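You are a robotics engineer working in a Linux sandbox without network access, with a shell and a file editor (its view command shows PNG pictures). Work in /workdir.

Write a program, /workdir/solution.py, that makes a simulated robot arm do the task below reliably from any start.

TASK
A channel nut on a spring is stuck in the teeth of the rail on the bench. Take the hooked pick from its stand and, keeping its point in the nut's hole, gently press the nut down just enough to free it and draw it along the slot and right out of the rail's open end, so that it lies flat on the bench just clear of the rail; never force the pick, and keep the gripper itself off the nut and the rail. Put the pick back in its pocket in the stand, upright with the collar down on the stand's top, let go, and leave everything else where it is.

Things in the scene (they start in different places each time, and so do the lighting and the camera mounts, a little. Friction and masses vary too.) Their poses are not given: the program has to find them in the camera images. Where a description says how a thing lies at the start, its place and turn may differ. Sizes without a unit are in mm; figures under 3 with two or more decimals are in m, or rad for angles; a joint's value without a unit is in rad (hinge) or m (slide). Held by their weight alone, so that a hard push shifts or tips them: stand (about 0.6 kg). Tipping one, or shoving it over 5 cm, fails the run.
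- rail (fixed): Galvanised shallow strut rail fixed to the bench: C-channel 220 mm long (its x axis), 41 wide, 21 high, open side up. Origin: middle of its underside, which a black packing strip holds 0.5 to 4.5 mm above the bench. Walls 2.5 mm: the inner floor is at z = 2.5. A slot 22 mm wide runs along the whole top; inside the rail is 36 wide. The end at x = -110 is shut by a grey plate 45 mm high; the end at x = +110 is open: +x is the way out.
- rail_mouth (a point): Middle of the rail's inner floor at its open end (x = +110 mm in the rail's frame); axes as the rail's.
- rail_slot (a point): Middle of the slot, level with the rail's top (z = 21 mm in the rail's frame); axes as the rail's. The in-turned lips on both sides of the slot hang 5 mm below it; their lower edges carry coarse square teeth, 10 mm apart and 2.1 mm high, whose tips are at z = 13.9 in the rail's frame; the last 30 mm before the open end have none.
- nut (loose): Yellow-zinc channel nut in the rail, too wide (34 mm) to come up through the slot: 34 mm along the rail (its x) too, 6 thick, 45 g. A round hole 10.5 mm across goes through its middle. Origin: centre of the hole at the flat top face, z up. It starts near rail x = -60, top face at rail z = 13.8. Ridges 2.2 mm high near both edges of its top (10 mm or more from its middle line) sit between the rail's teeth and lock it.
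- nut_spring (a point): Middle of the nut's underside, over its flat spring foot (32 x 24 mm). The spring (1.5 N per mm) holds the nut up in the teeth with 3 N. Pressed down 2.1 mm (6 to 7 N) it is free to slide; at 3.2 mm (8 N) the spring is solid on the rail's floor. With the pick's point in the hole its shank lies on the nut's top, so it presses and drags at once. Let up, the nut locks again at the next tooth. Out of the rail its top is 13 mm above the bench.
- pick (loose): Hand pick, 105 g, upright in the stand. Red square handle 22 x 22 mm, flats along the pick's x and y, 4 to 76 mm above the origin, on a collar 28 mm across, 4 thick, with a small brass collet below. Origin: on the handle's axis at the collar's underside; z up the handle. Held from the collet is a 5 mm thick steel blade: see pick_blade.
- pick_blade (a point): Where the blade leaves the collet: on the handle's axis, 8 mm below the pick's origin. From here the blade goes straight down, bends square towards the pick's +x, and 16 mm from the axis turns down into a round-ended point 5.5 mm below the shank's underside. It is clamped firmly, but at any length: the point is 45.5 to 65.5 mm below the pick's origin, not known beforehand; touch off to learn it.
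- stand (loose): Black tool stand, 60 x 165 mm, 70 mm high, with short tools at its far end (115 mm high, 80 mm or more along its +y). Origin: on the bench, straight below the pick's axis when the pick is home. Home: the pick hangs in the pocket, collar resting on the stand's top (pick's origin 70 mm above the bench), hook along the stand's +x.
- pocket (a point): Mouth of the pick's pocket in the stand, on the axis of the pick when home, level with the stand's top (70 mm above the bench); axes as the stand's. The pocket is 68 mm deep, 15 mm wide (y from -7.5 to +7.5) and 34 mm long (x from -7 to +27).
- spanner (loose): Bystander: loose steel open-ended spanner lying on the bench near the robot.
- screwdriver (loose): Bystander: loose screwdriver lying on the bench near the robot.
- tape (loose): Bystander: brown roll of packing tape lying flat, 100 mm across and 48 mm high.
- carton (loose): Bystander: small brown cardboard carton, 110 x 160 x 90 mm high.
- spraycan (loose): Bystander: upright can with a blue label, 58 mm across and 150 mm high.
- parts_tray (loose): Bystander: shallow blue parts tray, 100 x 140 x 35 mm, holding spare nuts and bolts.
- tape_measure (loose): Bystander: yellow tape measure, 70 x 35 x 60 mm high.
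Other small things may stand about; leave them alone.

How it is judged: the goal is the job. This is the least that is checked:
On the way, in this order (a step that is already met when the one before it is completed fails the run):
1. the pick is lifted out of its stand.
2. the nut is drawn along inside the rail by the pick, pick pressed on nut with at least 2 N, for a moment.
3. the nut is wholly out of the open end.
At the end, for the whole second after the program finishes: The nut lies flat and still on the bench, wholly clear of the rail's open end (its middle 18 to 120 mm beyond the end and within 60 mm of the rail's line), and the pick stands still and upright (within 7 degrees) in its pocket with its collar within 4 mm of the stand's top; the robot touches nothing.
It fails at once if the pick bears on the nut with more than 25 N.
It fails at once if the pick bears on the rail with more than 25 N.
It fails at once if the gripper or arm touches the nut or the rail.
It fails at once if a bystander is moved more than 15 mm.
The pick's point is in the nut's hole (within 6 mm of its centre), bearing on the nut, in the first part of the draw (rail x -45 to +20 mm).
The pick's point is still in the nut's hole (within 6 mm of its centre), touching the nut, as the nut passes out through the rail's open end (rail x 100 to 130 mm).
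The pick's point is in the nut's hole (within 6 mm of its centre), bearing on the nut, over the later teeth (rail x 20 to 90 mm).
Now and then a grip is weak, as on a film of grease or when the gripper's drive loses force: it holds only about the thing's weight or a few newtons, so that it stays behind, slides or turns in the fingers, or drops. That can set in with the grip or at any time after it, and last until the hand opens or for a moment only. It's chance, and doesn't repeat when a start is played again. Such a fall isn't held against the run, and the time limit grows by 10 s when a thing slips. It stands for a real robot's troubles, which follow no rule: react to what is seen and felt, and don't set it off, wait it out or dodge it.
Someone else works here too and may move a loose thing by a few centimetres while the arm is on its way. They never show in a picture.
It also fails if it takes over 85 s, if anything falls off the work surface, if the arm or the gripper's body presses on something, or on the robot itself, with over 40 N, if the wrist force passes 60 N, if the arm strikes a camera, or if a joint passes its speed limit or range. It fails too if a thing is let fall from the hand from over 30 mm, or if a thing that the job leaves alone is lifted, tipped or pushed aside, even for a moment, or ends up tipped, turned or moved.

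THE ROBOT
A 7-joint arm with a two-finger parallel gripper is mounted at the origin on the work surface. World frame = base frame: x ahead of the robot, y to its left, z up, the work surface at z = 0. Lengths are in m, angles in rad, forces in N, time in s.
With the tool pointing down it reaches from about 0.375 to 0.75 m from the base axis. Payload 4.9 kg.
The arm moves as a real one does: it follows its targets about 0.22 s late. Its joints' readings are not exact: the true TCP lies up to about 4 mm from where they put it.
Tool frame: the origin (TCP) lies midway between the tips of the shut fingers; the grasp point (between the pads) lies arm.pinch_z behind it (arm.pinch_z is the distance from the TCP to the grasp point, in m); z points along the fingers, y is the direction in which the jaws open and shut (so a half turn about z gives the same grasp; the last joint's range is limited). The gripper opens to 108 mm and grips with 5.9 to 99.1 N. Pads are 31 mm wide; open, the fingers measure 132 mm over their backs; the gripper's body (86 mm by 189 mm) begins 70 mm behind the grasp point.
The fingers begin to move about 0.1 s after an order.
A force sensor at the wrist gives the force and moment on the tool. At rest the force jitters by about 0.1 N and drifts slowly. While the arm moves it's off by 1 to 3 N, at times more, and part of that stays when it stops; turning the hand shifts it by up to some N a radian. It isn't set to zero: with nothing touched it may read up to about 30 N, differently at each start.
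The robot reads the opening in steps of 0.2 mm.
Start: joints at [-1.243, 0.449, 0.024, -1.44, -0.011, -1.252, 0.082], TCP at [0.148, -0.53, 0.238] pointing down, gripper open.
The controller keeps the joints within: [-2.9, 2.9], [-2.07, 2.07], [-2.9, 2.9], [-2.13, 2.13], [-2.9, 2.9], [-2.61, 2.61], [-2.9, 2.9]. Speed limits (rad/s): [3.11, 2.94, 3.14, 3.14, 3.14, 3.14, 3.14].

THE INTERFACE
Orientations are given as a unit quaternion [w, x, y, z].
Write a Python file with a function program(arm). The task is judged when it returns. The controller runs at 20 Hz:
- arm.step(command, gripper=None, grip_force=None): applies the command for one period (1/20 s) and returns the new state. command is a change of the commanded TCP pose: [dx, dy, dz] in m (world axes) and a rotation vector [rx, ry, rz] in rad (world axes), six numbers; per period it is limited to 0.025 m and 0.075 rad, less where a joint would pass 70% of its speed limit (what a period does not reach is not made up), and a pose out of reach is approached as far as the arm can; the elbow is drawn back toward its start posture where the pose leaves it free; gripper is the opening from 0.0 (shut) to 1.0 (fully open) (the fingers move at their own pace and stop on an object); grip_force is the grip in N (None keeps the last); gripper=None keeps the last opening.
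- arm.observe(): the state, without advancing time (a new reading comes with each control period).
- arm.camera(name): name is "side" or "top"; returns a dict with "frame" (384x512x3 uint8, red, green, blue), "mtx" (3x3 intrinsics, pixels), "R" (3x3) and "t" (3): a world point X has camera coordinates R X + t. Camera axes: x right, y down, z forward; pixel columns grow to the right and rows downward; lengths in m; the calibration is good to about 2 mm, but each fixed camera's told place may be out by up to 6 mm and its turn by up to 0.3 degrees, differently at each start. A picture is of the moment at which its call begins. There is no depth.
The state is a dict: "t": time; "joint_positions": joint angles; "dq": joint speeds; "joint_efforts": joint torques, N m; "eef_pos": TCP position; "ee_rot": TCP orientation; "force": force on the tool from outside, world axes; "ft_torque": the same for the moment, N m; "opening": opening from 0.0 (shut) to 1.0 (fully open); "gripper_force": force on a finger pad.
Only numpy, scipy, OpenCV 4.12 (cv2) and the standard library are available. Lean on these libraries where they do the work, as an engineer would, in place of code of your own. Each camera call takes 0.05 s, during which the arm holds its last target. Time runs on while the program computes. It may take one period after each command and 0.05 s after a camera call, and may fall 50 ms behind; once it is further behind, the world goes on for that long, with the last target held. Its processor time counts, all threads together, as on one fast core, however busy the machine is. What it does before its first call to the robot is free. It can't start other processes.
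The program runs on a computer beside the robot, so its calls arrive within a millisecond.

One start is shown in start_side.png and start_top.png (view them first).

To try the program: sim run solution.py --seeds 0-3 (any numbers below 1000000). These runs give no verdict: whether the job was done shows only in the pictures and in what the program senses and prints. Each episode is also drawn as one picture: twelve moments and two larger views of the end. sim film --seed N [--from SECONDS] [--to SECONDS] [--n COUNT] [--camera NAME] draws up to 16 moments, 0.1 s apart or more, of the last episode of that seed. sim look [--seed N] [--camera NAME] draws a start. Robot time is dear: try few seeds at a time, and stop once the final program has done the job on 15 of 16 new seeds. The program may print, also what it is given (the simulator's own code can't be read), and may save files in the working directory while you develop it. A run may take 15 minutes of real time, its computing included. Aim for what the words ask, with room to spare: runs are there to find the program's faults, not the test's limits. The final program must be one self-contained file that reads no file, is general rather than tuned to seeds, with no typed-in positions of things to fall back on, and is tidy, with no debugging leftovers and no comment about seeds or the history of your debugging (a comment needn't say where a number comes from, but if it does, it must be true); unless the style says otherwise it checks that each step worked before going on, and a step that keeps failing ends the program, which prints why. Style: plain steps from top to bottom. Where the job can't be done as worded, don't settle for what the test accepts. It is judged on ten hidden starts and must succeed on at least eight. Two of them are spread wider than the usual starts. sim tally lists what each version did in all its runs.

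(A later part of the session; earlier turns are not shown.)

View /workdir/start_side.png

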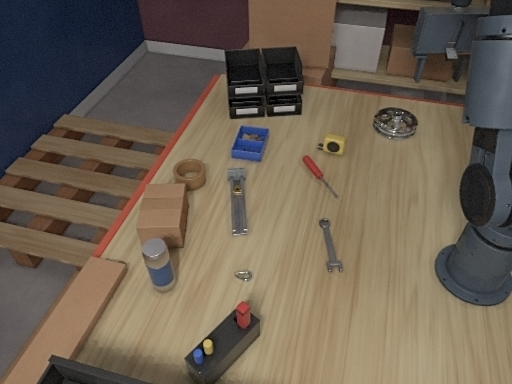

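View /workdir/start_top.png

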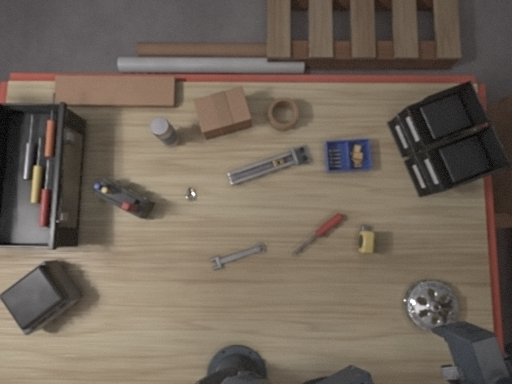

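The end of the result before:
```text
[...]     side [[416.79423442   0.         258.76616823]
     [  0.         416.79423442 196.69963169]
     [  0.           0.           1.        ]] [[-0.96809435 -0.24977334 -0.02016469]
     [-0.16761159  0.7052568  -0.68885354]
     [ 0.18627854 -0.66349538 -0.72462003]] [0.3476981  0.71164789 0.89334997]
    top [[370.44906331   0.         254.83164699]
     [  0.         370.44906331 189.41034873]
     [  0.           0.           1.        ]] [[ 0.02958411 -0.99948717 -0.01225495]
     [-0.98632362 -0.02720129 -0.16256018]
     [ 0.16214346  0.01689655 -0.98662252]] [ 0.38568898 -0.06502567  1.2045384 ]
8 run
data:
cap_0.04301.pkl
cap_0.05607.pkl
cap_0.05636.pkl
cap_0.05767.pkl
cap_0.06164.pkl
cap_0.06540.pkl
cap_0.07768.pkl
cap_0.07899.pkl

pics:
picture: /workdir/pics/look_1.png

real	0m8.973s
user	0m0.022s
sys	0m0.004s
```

```bash
cd /workdir/data; i=0; for k in 06540 04301 07768 05607 05636 05767 07899 06164; do mv cap_0.$k.pkl s$i.pkl; i=$((i+1)); done; cd ..
cat > m.py <<'E'
import pickle,numpy as np,cv2
for n in('top','side'):
    ims=[pickle.load(open(f'data/s{i}.pkl','rb'))[n][0]['frame'][...,::-1] for i in range(8)]
    ims.append(ims[0]*0)
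    cv2.imwrite(f'pics/all_{n}.png',np.vstack([np.hstack(ims[i*3:i*3+3]) for i in range(3)]))
d=pickle.load(open(f'data/s0.pkl','rb'))
print(d['top'][0].keys(), np.std(d['top'][0]['frame'].astype(float)-d['top'][1]['frame']))
E
python3 m.py
```

View /workdir/pics/all_top.png

View /workdir/pics/all_side.png

View /workdir/pics/look_1.png

```text
dict_keys(['frame', 'mtx', 'R', 't']) 2.952673580661611
```

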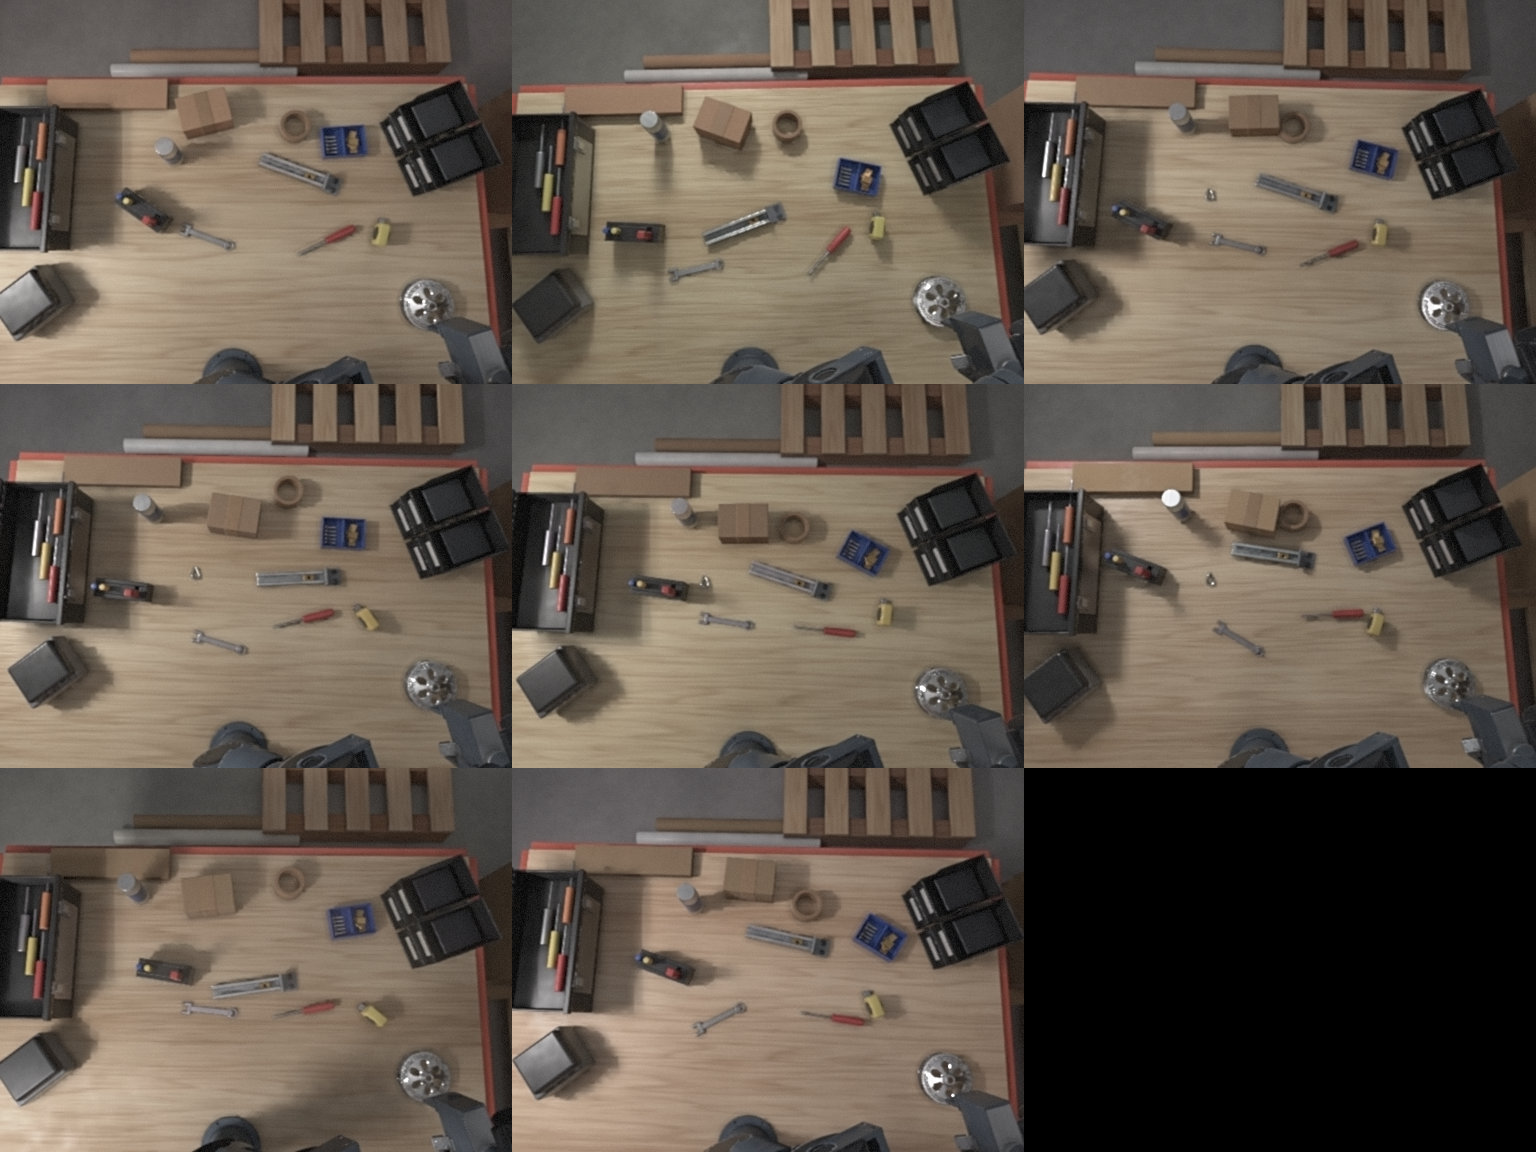

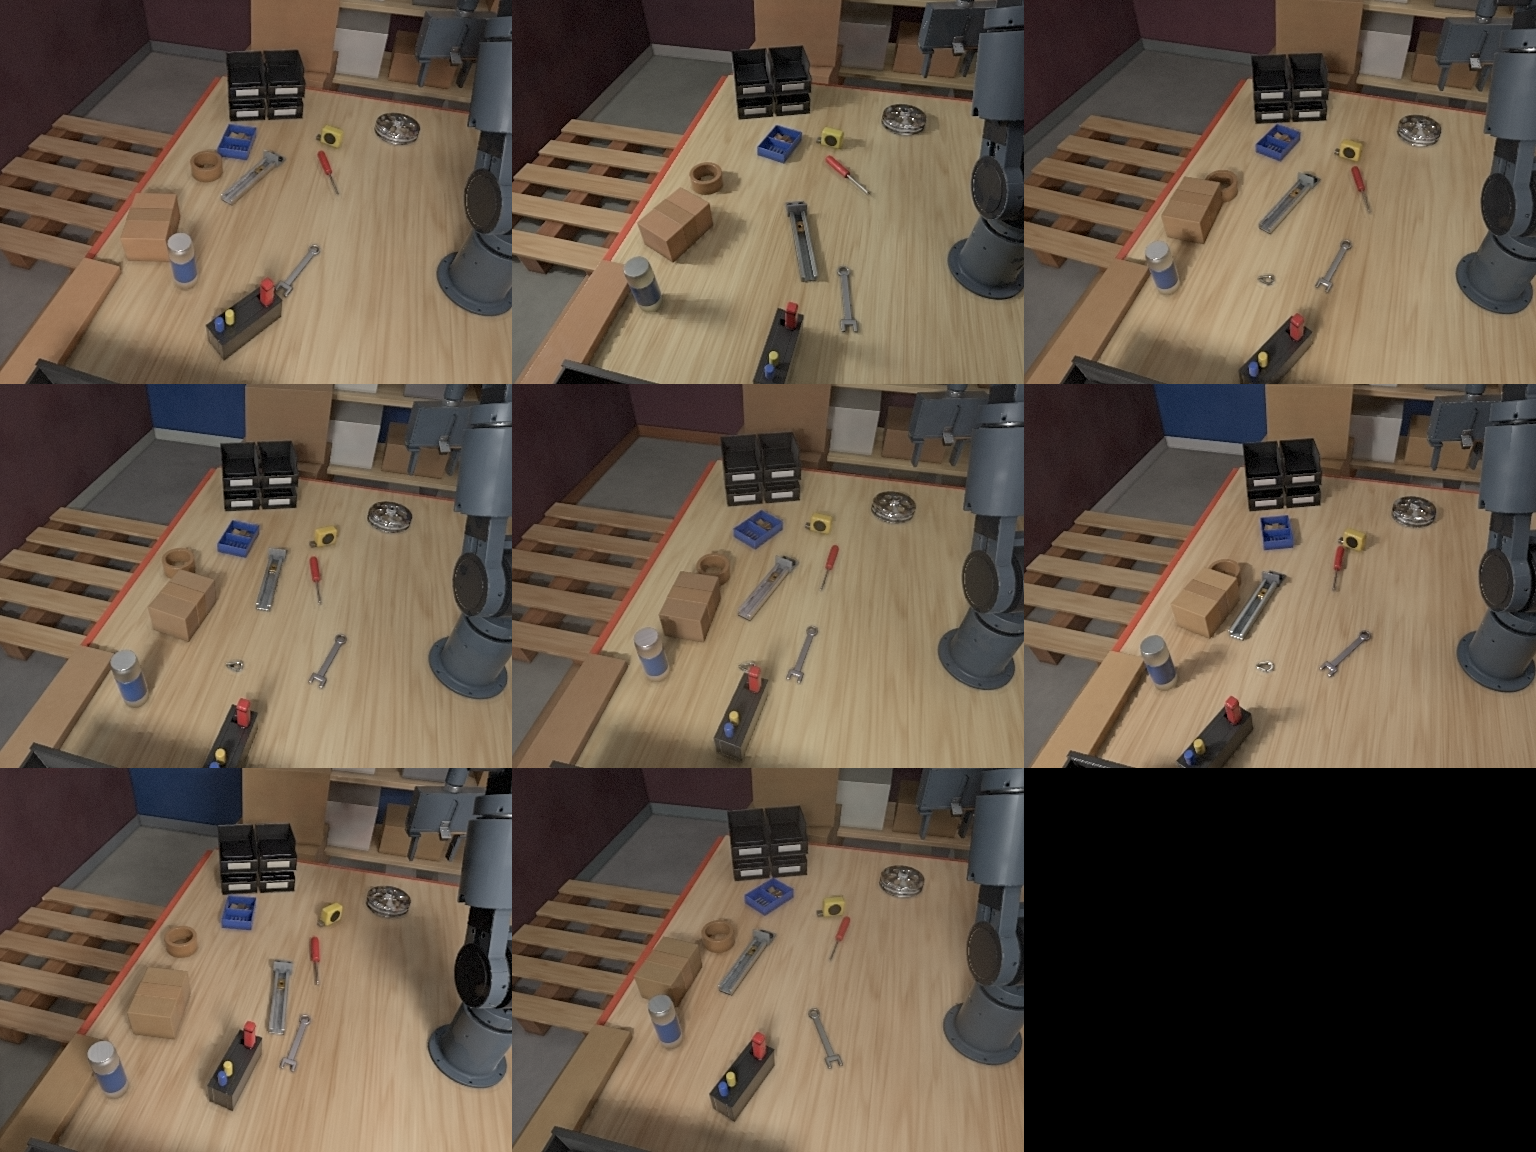

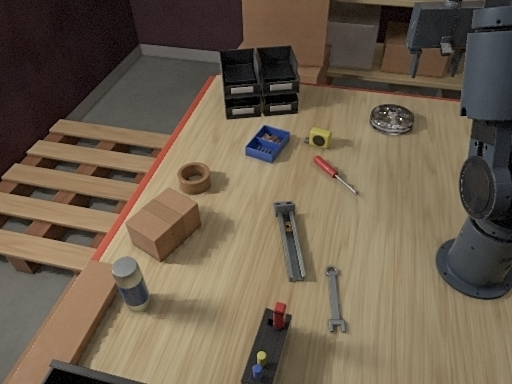

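```bash
cd /workdir; cat > m.py <<'E'
import pickle,numpy as np,cv2
rail=[(298,173),(232,224),(272,192),(298,194),(278,196),(248,172),(253,216),(276,171)]
st=[(143,210),(122,232),(118,220),(122,205),(146,203),(112,184),(165,202),(152,199)]
def back(c,uv,z):
    R=np.array(c['R']);o=-R.T@c['t'];d=R.T@np.linalg.solve(c['mtx'],[*uv,1]);return o+d*(z-o[2])/d[2]
def pr(c,X):
    p=c['mtx']@(c['R']@X+c['t']);return p[:2]/p[2]
for nm,L,z in(('rail',rail,.015),('stand',st,.07)):
  rows=[]
  for i in range(8):
    d=pickle.load(open(f'data/s{i}.pkl','rb'))
    X=back(d['top'][0],L[i],z);print(nm,i,X)
    r=[]
    for n,w in(('top',96),('side',96 if nm=='rail' else 128)):
        im=np.mean([c['frame'] for c in d[n]],0).astype(np.float32)[...,::-1].copy()
        u=np.round(pr(d[n][0],X))+.5
        r.append(cv2.resize(cv2.getRectSubPix(im,(w,w),tuple(u)),(448,448),interpolation=cv2.INTER_CUBIC)*1.3)
    rows.append(np.hstack(r))
  cv2.imwrite(f'pics/z_{nm}.png',np.vstack([np.hstack(rows[i*2:i*2+2]) for i in range(4)]).clip(0,255).astype(np.uint8))
E
python3 m.py
```

View /workdir/pics/z_rail.png

View /workdir/pics/z_stand.png

```text
rail 0 [ 0.63882816 -0.21062335  0.015     ]
rail 1 [0.47010437 0.02171561 0.015     ]
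rail 2 [ 0.58138877 -0.12574385  0.015     ]
rail 3 [ 0.55248988 -0.18535203  0.015     ]
rail 4 [ 0.56512321 -0.12619366  0.015     ]
rail 5 [ 0.63282421 -0.04516121  0.015     ]
rail 6 [ 0.50093034 -0.06668054  0.015     ]
rail 7 [ 0.64425093 -0.11223667  0.015     ]
stand 0 [0.51620574 0.27274589 0.07      ]
stand 1 [0.4485852  0.35867187 0.07      ]
stand 2 [0.47695881 0.35378672 0.07      ]
stand 3 [0.49904821 0.37205069 0.07      ]
stand 4 [0.53076809 0.29188121 0.07      ]
stand 5 [0.58959804 0.37712933 0.07      ]
stand 6 [0.53734857 0.20648647 0.07      ]
stand 7 [0.53321694 0.27235753 0.07      ]
```

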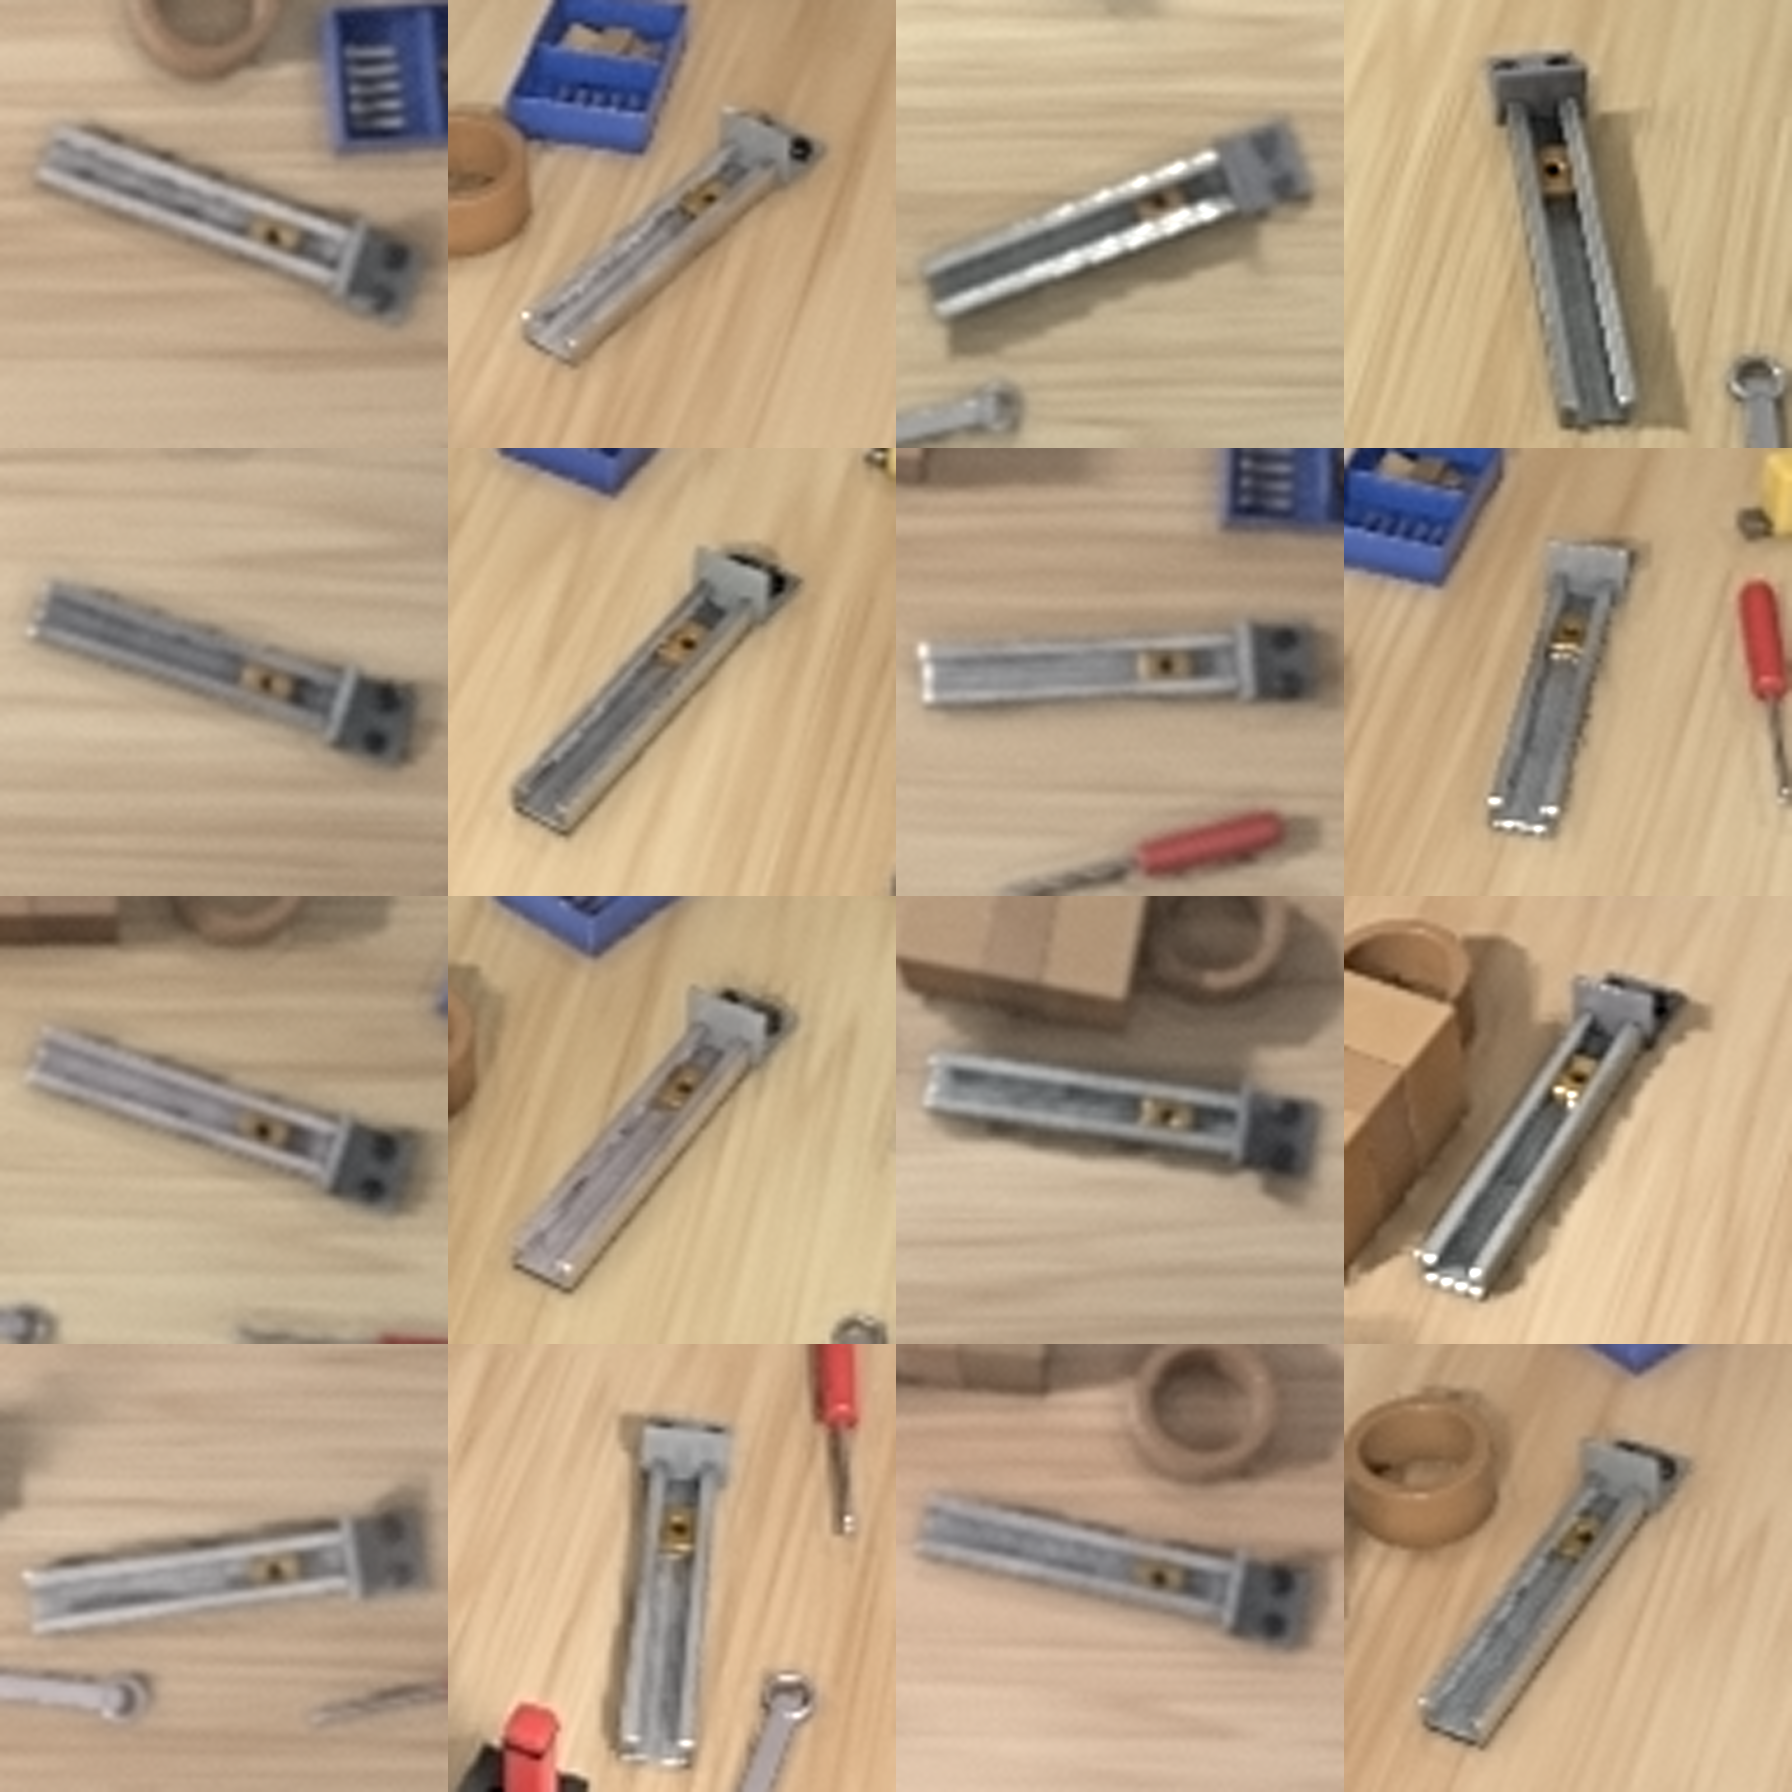

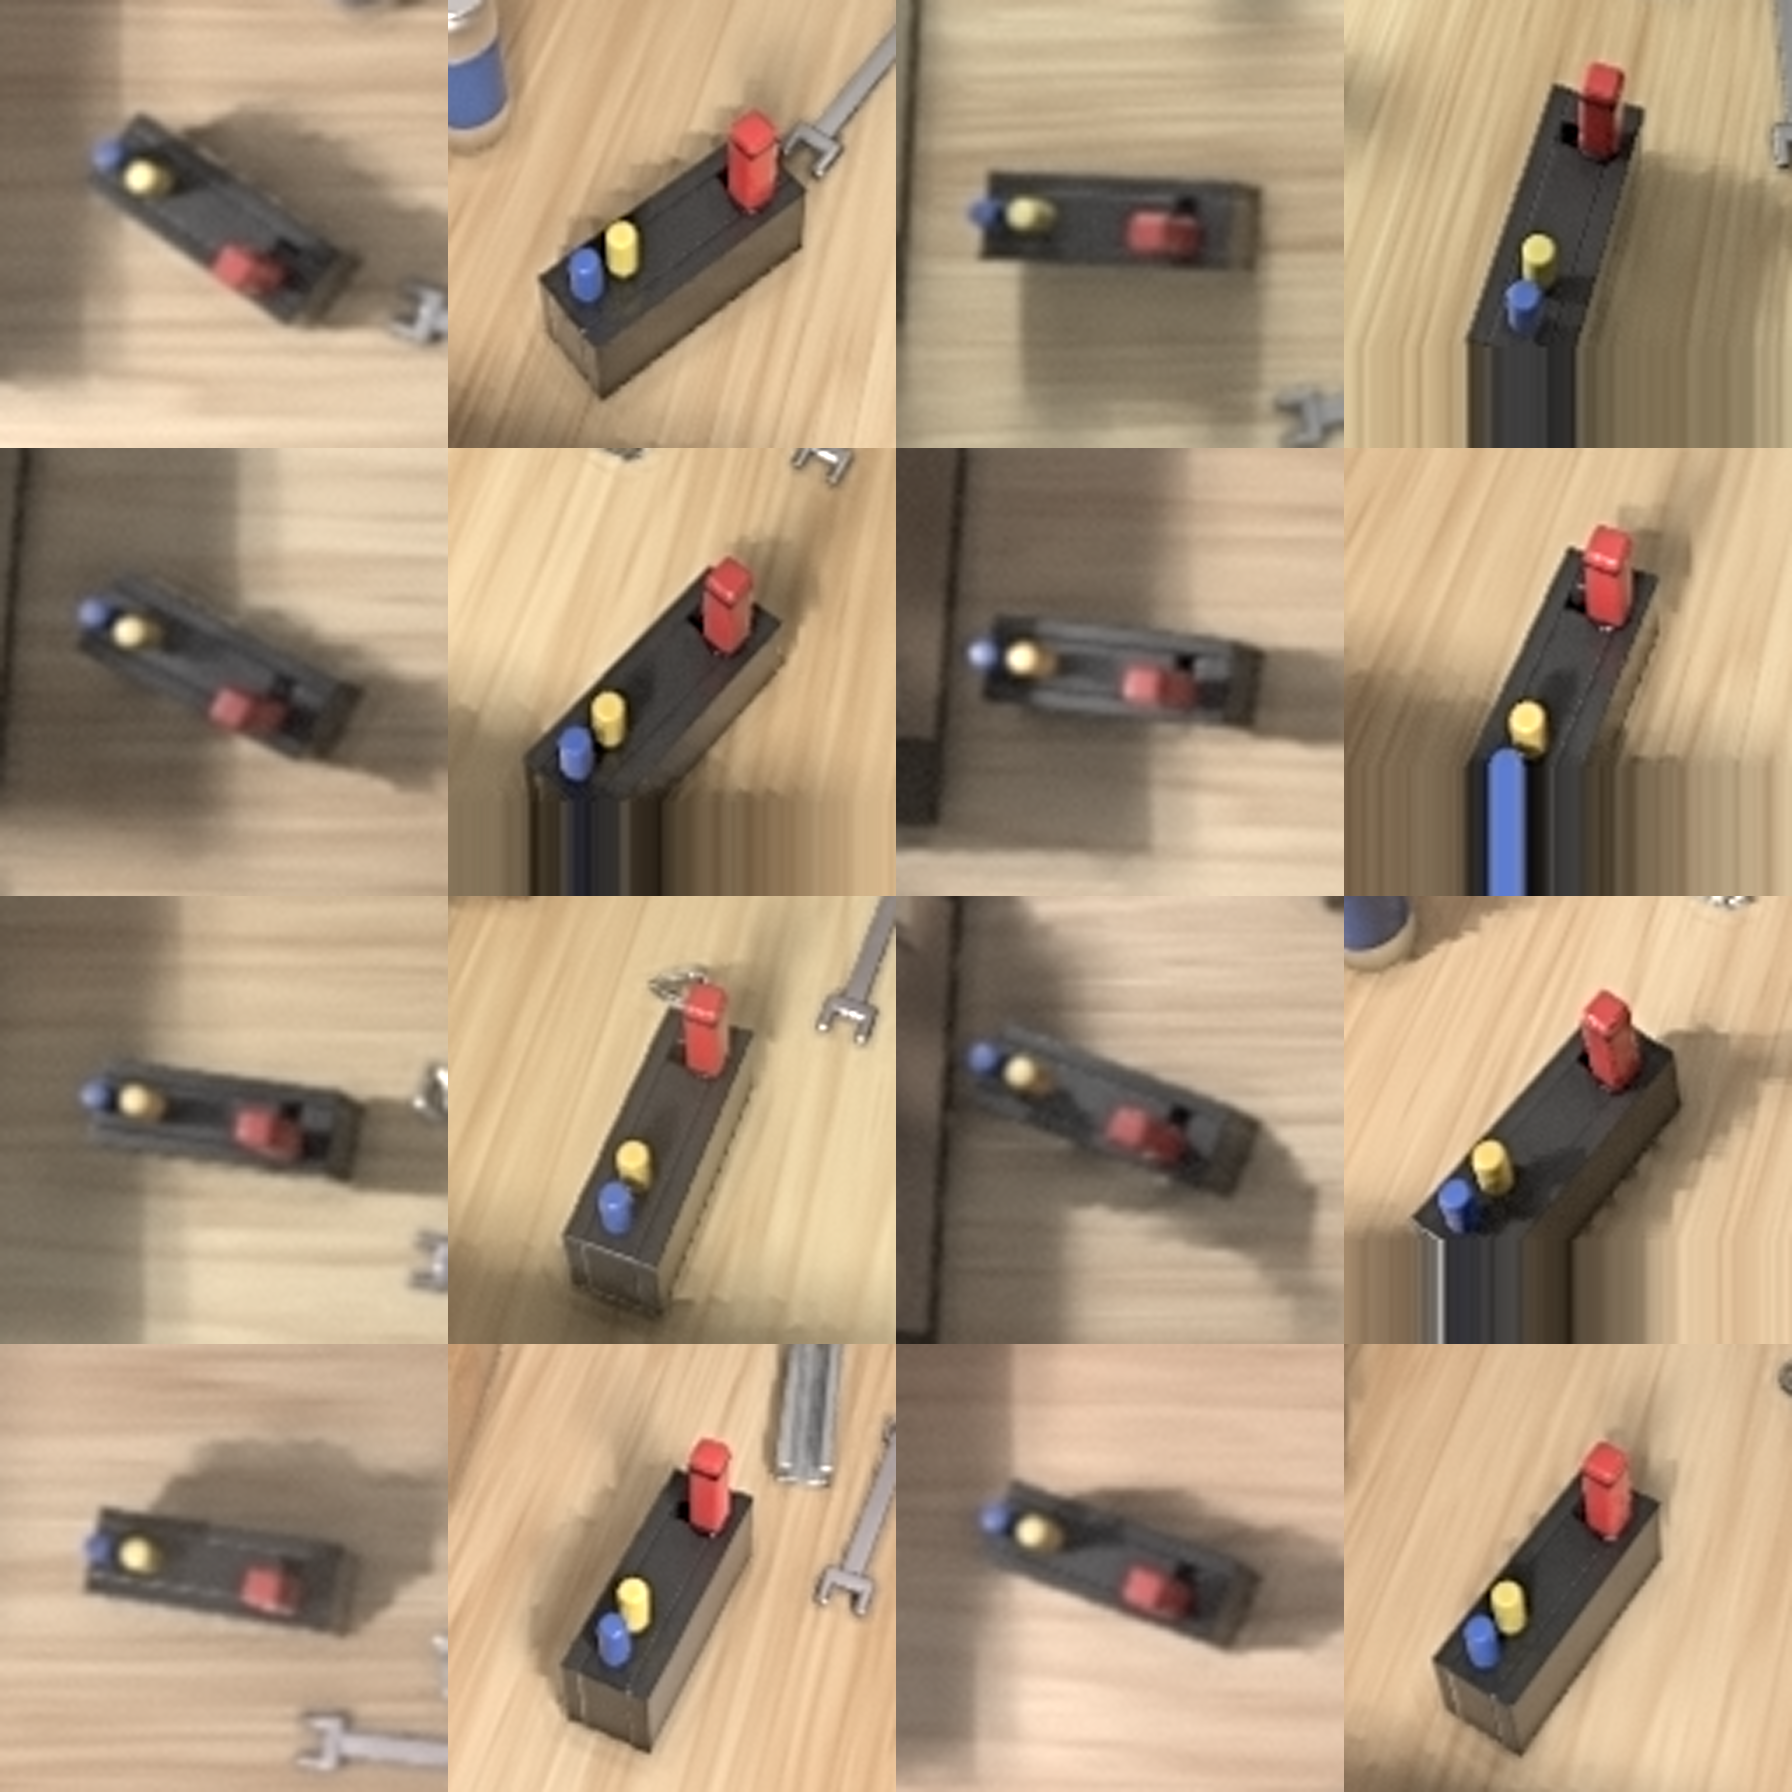

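```bash
cd /workdir; cat > vis.py <<'E'
import cv2
import numpy as np
from scipy import ndimage, optimize
from scipy.spatial.transform import Rotation

MM = 1e-3
UP = np.array([0.0, 0.0, 1.0])
STAND_X, STAND_Y, STAND_TOP = (-20 * MM, 40 * MM), (-30 * MM, 135 * MM), 70 * MM

def heading(yaw):
    return np.array([np.cos(yaw), np.sin(yaw), 0.0])

def place(poses, points):
    """World coordinates of a thing's points for one or many poses (x, y, yaw)."""
    x, y, yaw = np.moveaxis(np.asarray(poses)[..., None], -2, 0)
    px, py, pz = np.atleast_2d(points).T
    c, s = np.cos(yaw), np.sin(yaw)
    return np.stack([x + c * px - s * py, y + s * px + c * py, pz + 0 * x], -1)

class View:
    def __init__(self, shots):
        self.rgb = np.mean([s["frame"] for s in shots], 0, dtype=np.float32)
        self.K, self.R, self.t = (np.array(shots[0][k], float) for k in ("mtx", "R", "t"))
        self.eye = -self.R.T @ self.t
    def pixel(self, points):
        p = (points @ self.R.T + self.t) @ self.K.T
        return p[..., :2] / p[..., 2:]
    def point(self, pixel, z):
        ray = self.R.T @ np.linalg.solve(self.K, [*pixel, 1.0])
        return self.eye + ray * (z - self.eye[2]) / ray[2]
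    def sample(self, image, points):
        uv = self.pixel(points)
        return ndimage.map_coordinates(image, [uv[..., 1], uv[..., 0]], order=1, cval=np.nan)
    def brightness(self):
        return np.log(cv2.GaussianBlur(self.rgb[..., 0], (0, 0), 0.7) + 25)
    def redness(self):
        r, g, b = cv2.split(self.rgb)
        return (r - np.maximum(g, b) - abs(g - b)) / (r + 20)
    def warmth(self):
        r, g, b = cv2.split(cv2.GaussianBlur(self.rgb, (0, 0), 0.7))
        return (r + g - 2 * b) / (r + g + b + 20)

def grid(centre, reach, step, turn, turn_step):
    d = np.arange(-reach, reach + step / 2, step)
    a = np.radians(np.arange(-turn, turn + turn_step / 2, turn_step))
    return centre + np.stack(np.meshgrid(d, d, a), -1).reshape(-1, 3)

def polish(score, pose):
    scale = np.array([2 * MM, 2 * MM, 0.02])
    fit = optimize.minimize(lambda d: -score(pose + d * scale), np.zeros(3), method="Nelder-Mead",
                            options=dict(initial_simplex=np.vstack([np.zeros(3), np.eye(3)]), xatol=0.03, fatol=1e-3))
    return pose + fit.x * scale, -fit.fun

def stand_score(view, near, gap):
    (x0, x1), (y0, y1) = STAND_X, STAND_Y
    corners = np.array([[x0, y0, 0], [x1, y0, 0], [x1, y1, 0], [x0, y1, 0]])
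    inner, outer = [], []
    for a, b in zip(corners, np.roll(corners, -1, 0)):
        length = np.linalg.norm(b - a)
        out = np.cross(b - a, UP) / length
        edge = np.linspace(a, b, int(length / (3*gap)) + 2)[1:-1]
        mid, beyond = place(near, [(a + b) / 2, (a + b) / 2 + out])
        if (view.eye - mid) @ (beyond - mid) < 0:
            edge = edge + STAND_TOP * UP
        inner.append(edge - gap * out); outer.append(edge + gap * out)
    inner, outer = np.vstack(inner), np.vstack(outer)
    image = view.brightness()
    def score(poses):
        step = view.sample(image, place(poses, outer)) - view.sample(image, place(poses, inner))
        return np.tanh(2*np.nan_to_num(step)).mean(-1)
    return score

def red_blobs(view):
    red = view.redness()
    n, labels, stats, centres = cv2.connectedComponentsWithStats((red > 0.25).astype(np.uint8))
    return [c for c, s in zip(centres[1:], stats[1:]) if 30 < s[4] < 900]
E
cat > t1.py <<'E'
from vis import *
import pickle,time
rows=[];reds=[]
for i in range(8):
    d=pickle.load(open(f'data/s{i}.pkl','rb'))
    top,side=View(d['top']),View(d['side'])
    t=time.time()
    prs=[(top.point(a,.11),side.point(b,.11)) for a in red_blobs(top) for b in red_blobs(side)]
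    prs=[p for p in prs if np.linalg.norm(p[0]-p[1])<.03]
    print(i,np.round(np.array(prs)[:,:,:2]*1e3,1).tolist())
    best=[]
    for a,b in prs:
        for yaw in np.radians([0,90,180,-90]):
            near=np.array([*a[:2],yaw]);g=grid(near,.004,.004,45,3);s=stand_score(top,near,.005)(g);best.append((s.max(),g[s.argmax()],(a,b)))
    best.sort(key=lambda b:-b[0]);print(np.round([b[0] for b in best[:3]],2))
    r=[]
    for v,h in zip((top,side),best[0][2]):
        p=np.array([*h[:2],best[0][1][2]])
        p,s=polish(stand_score(v,p,.004),p)
        p,s=polish(stand_score(v,p,.002),p)
        e=h-[*p[:2],0]
        print('  ',np.round(p[:2]*1e3,1),np.degrees(p[2]).round(1),round(s,2),'handle',np.round([e@heading(p[2])*1e3,e@heading(p[2]+np.pi/2)*1e3],1))
        X,Y=np.meshgrid(np.arange(-50,60,.5),np.arange(160,-60,-.5))
        P=place(p,np.c_[X.ravel(),Y.ravel(),X.ravel()*0+70]*MM)
        im=np.nan_to_num(np.stack([v.sample(v.rgb[...,k],P).reshape(X.shape) for k in(2,1,0)],-1)*1.6).clip(0,255).astype(np.uint8)
        for x in STAND_X:
            for y in STAND_Y: cv2.drawMarker(im,(int(100+x*2e3),int(320-y*2e3)),(0,255,0),0,12)
        cv2.rectangle(im,(86,305),(154,335),(255,255,0))
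        r.append(im)
    print(time.time()-t)
    rows.append(np.hstack(r))
    if i<3: reds.append(np.vstack([v.redness()*400 for v in(top,side)]+[v.warmth()*500+50 for v in(top,side)]))
cv2.imwrite('pics/a.png',np.vstack([np.hstack(rows[:4]),np.hstack(rows[4:])]))
cv2.imwrite('pics/b.png',np.hstack(reds).clip(0,255).astype(np.uint8))
E
python3 t1.py
```

View /workdir/pics/a.png

View /workdir/pics/b.png

```text
0 [[[482.3, 241.7], [473.0, 245.4]]]
[0.46 0.29 0.21]
   [479.8 240.1] -36.0 0.26 handle [1.1 2.7]
   [472.3 241.7] -34.2 0.48 handle [-1.5  3.5]
0.06620454788208008
1 [[[437.0, 315.9], [441.1, 308.1]]]
[0.67 0.14 0.14]
   [436.  312.7] -3.3 0.4 handle [0.9 3.2]
   [439.  306.2] -3.6 0.4 handle [1.9 2.1]
0.06118464469909668
2 [[[449.1, 322.9], [451.4, 327.0]]]
[0.35 0.31 0.26]
   [446.3 317.7] -17.9 0.17 handle [1.  5.8]
   [454. 334.] -25.2 0.39 handle [ 0.6 -7.5]
0.05903005599975586
3 [[[485.9, 329.0], [485.5, 333.6]]]
[0.39 0.27 0.19]
   [484.4 325. ] -0.2 0.22 handle [1.5 4. ]
   [484.1 331.5] -4.7 0.36 handle [1.3 2.2]
0.06222391128540039
4 [[[517.6, 250.7], [519.0, 251.4]]]
[0.6  0.23 0.14]
   [514.3 242.1] -7.5 0.34 handle [2.2 8.9]
   [516.  251.6] -6.7 0.46 handle [2.9 0.2]
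0.06123924255371094
5 [[[570.5, 342.6], [569.5, 346.7]]]
[0.47 0.17 0.16]
   [568.9 342.1] -21.4 0.26 handle [1.3 1.1]
   [569.9 344.2] -20.9 0.42 handle [-1.2  2.2]
0.06293821334838867
6 [[[520.1, 167.5], [520.5, 170.7]]]
[0.55 0.15 0.15]
   [519.3 159.9] -8.0 0.32 handle [-0.2  7.6]
   [520.8 165.2] -8.9 0.47 handle [-1.2  5.4]
0.06089305877685547
7 [[[511.7, 233.2], [514.2, 239.7]]]
[0.62 0.2  0.18]
   [511.1 229.3] -17.8 0.36 handle [-0.7  3.9]
   [513.6 236.8] -18.3 0.58 handle [-0.4  2.9]
0.06043839454650879
```

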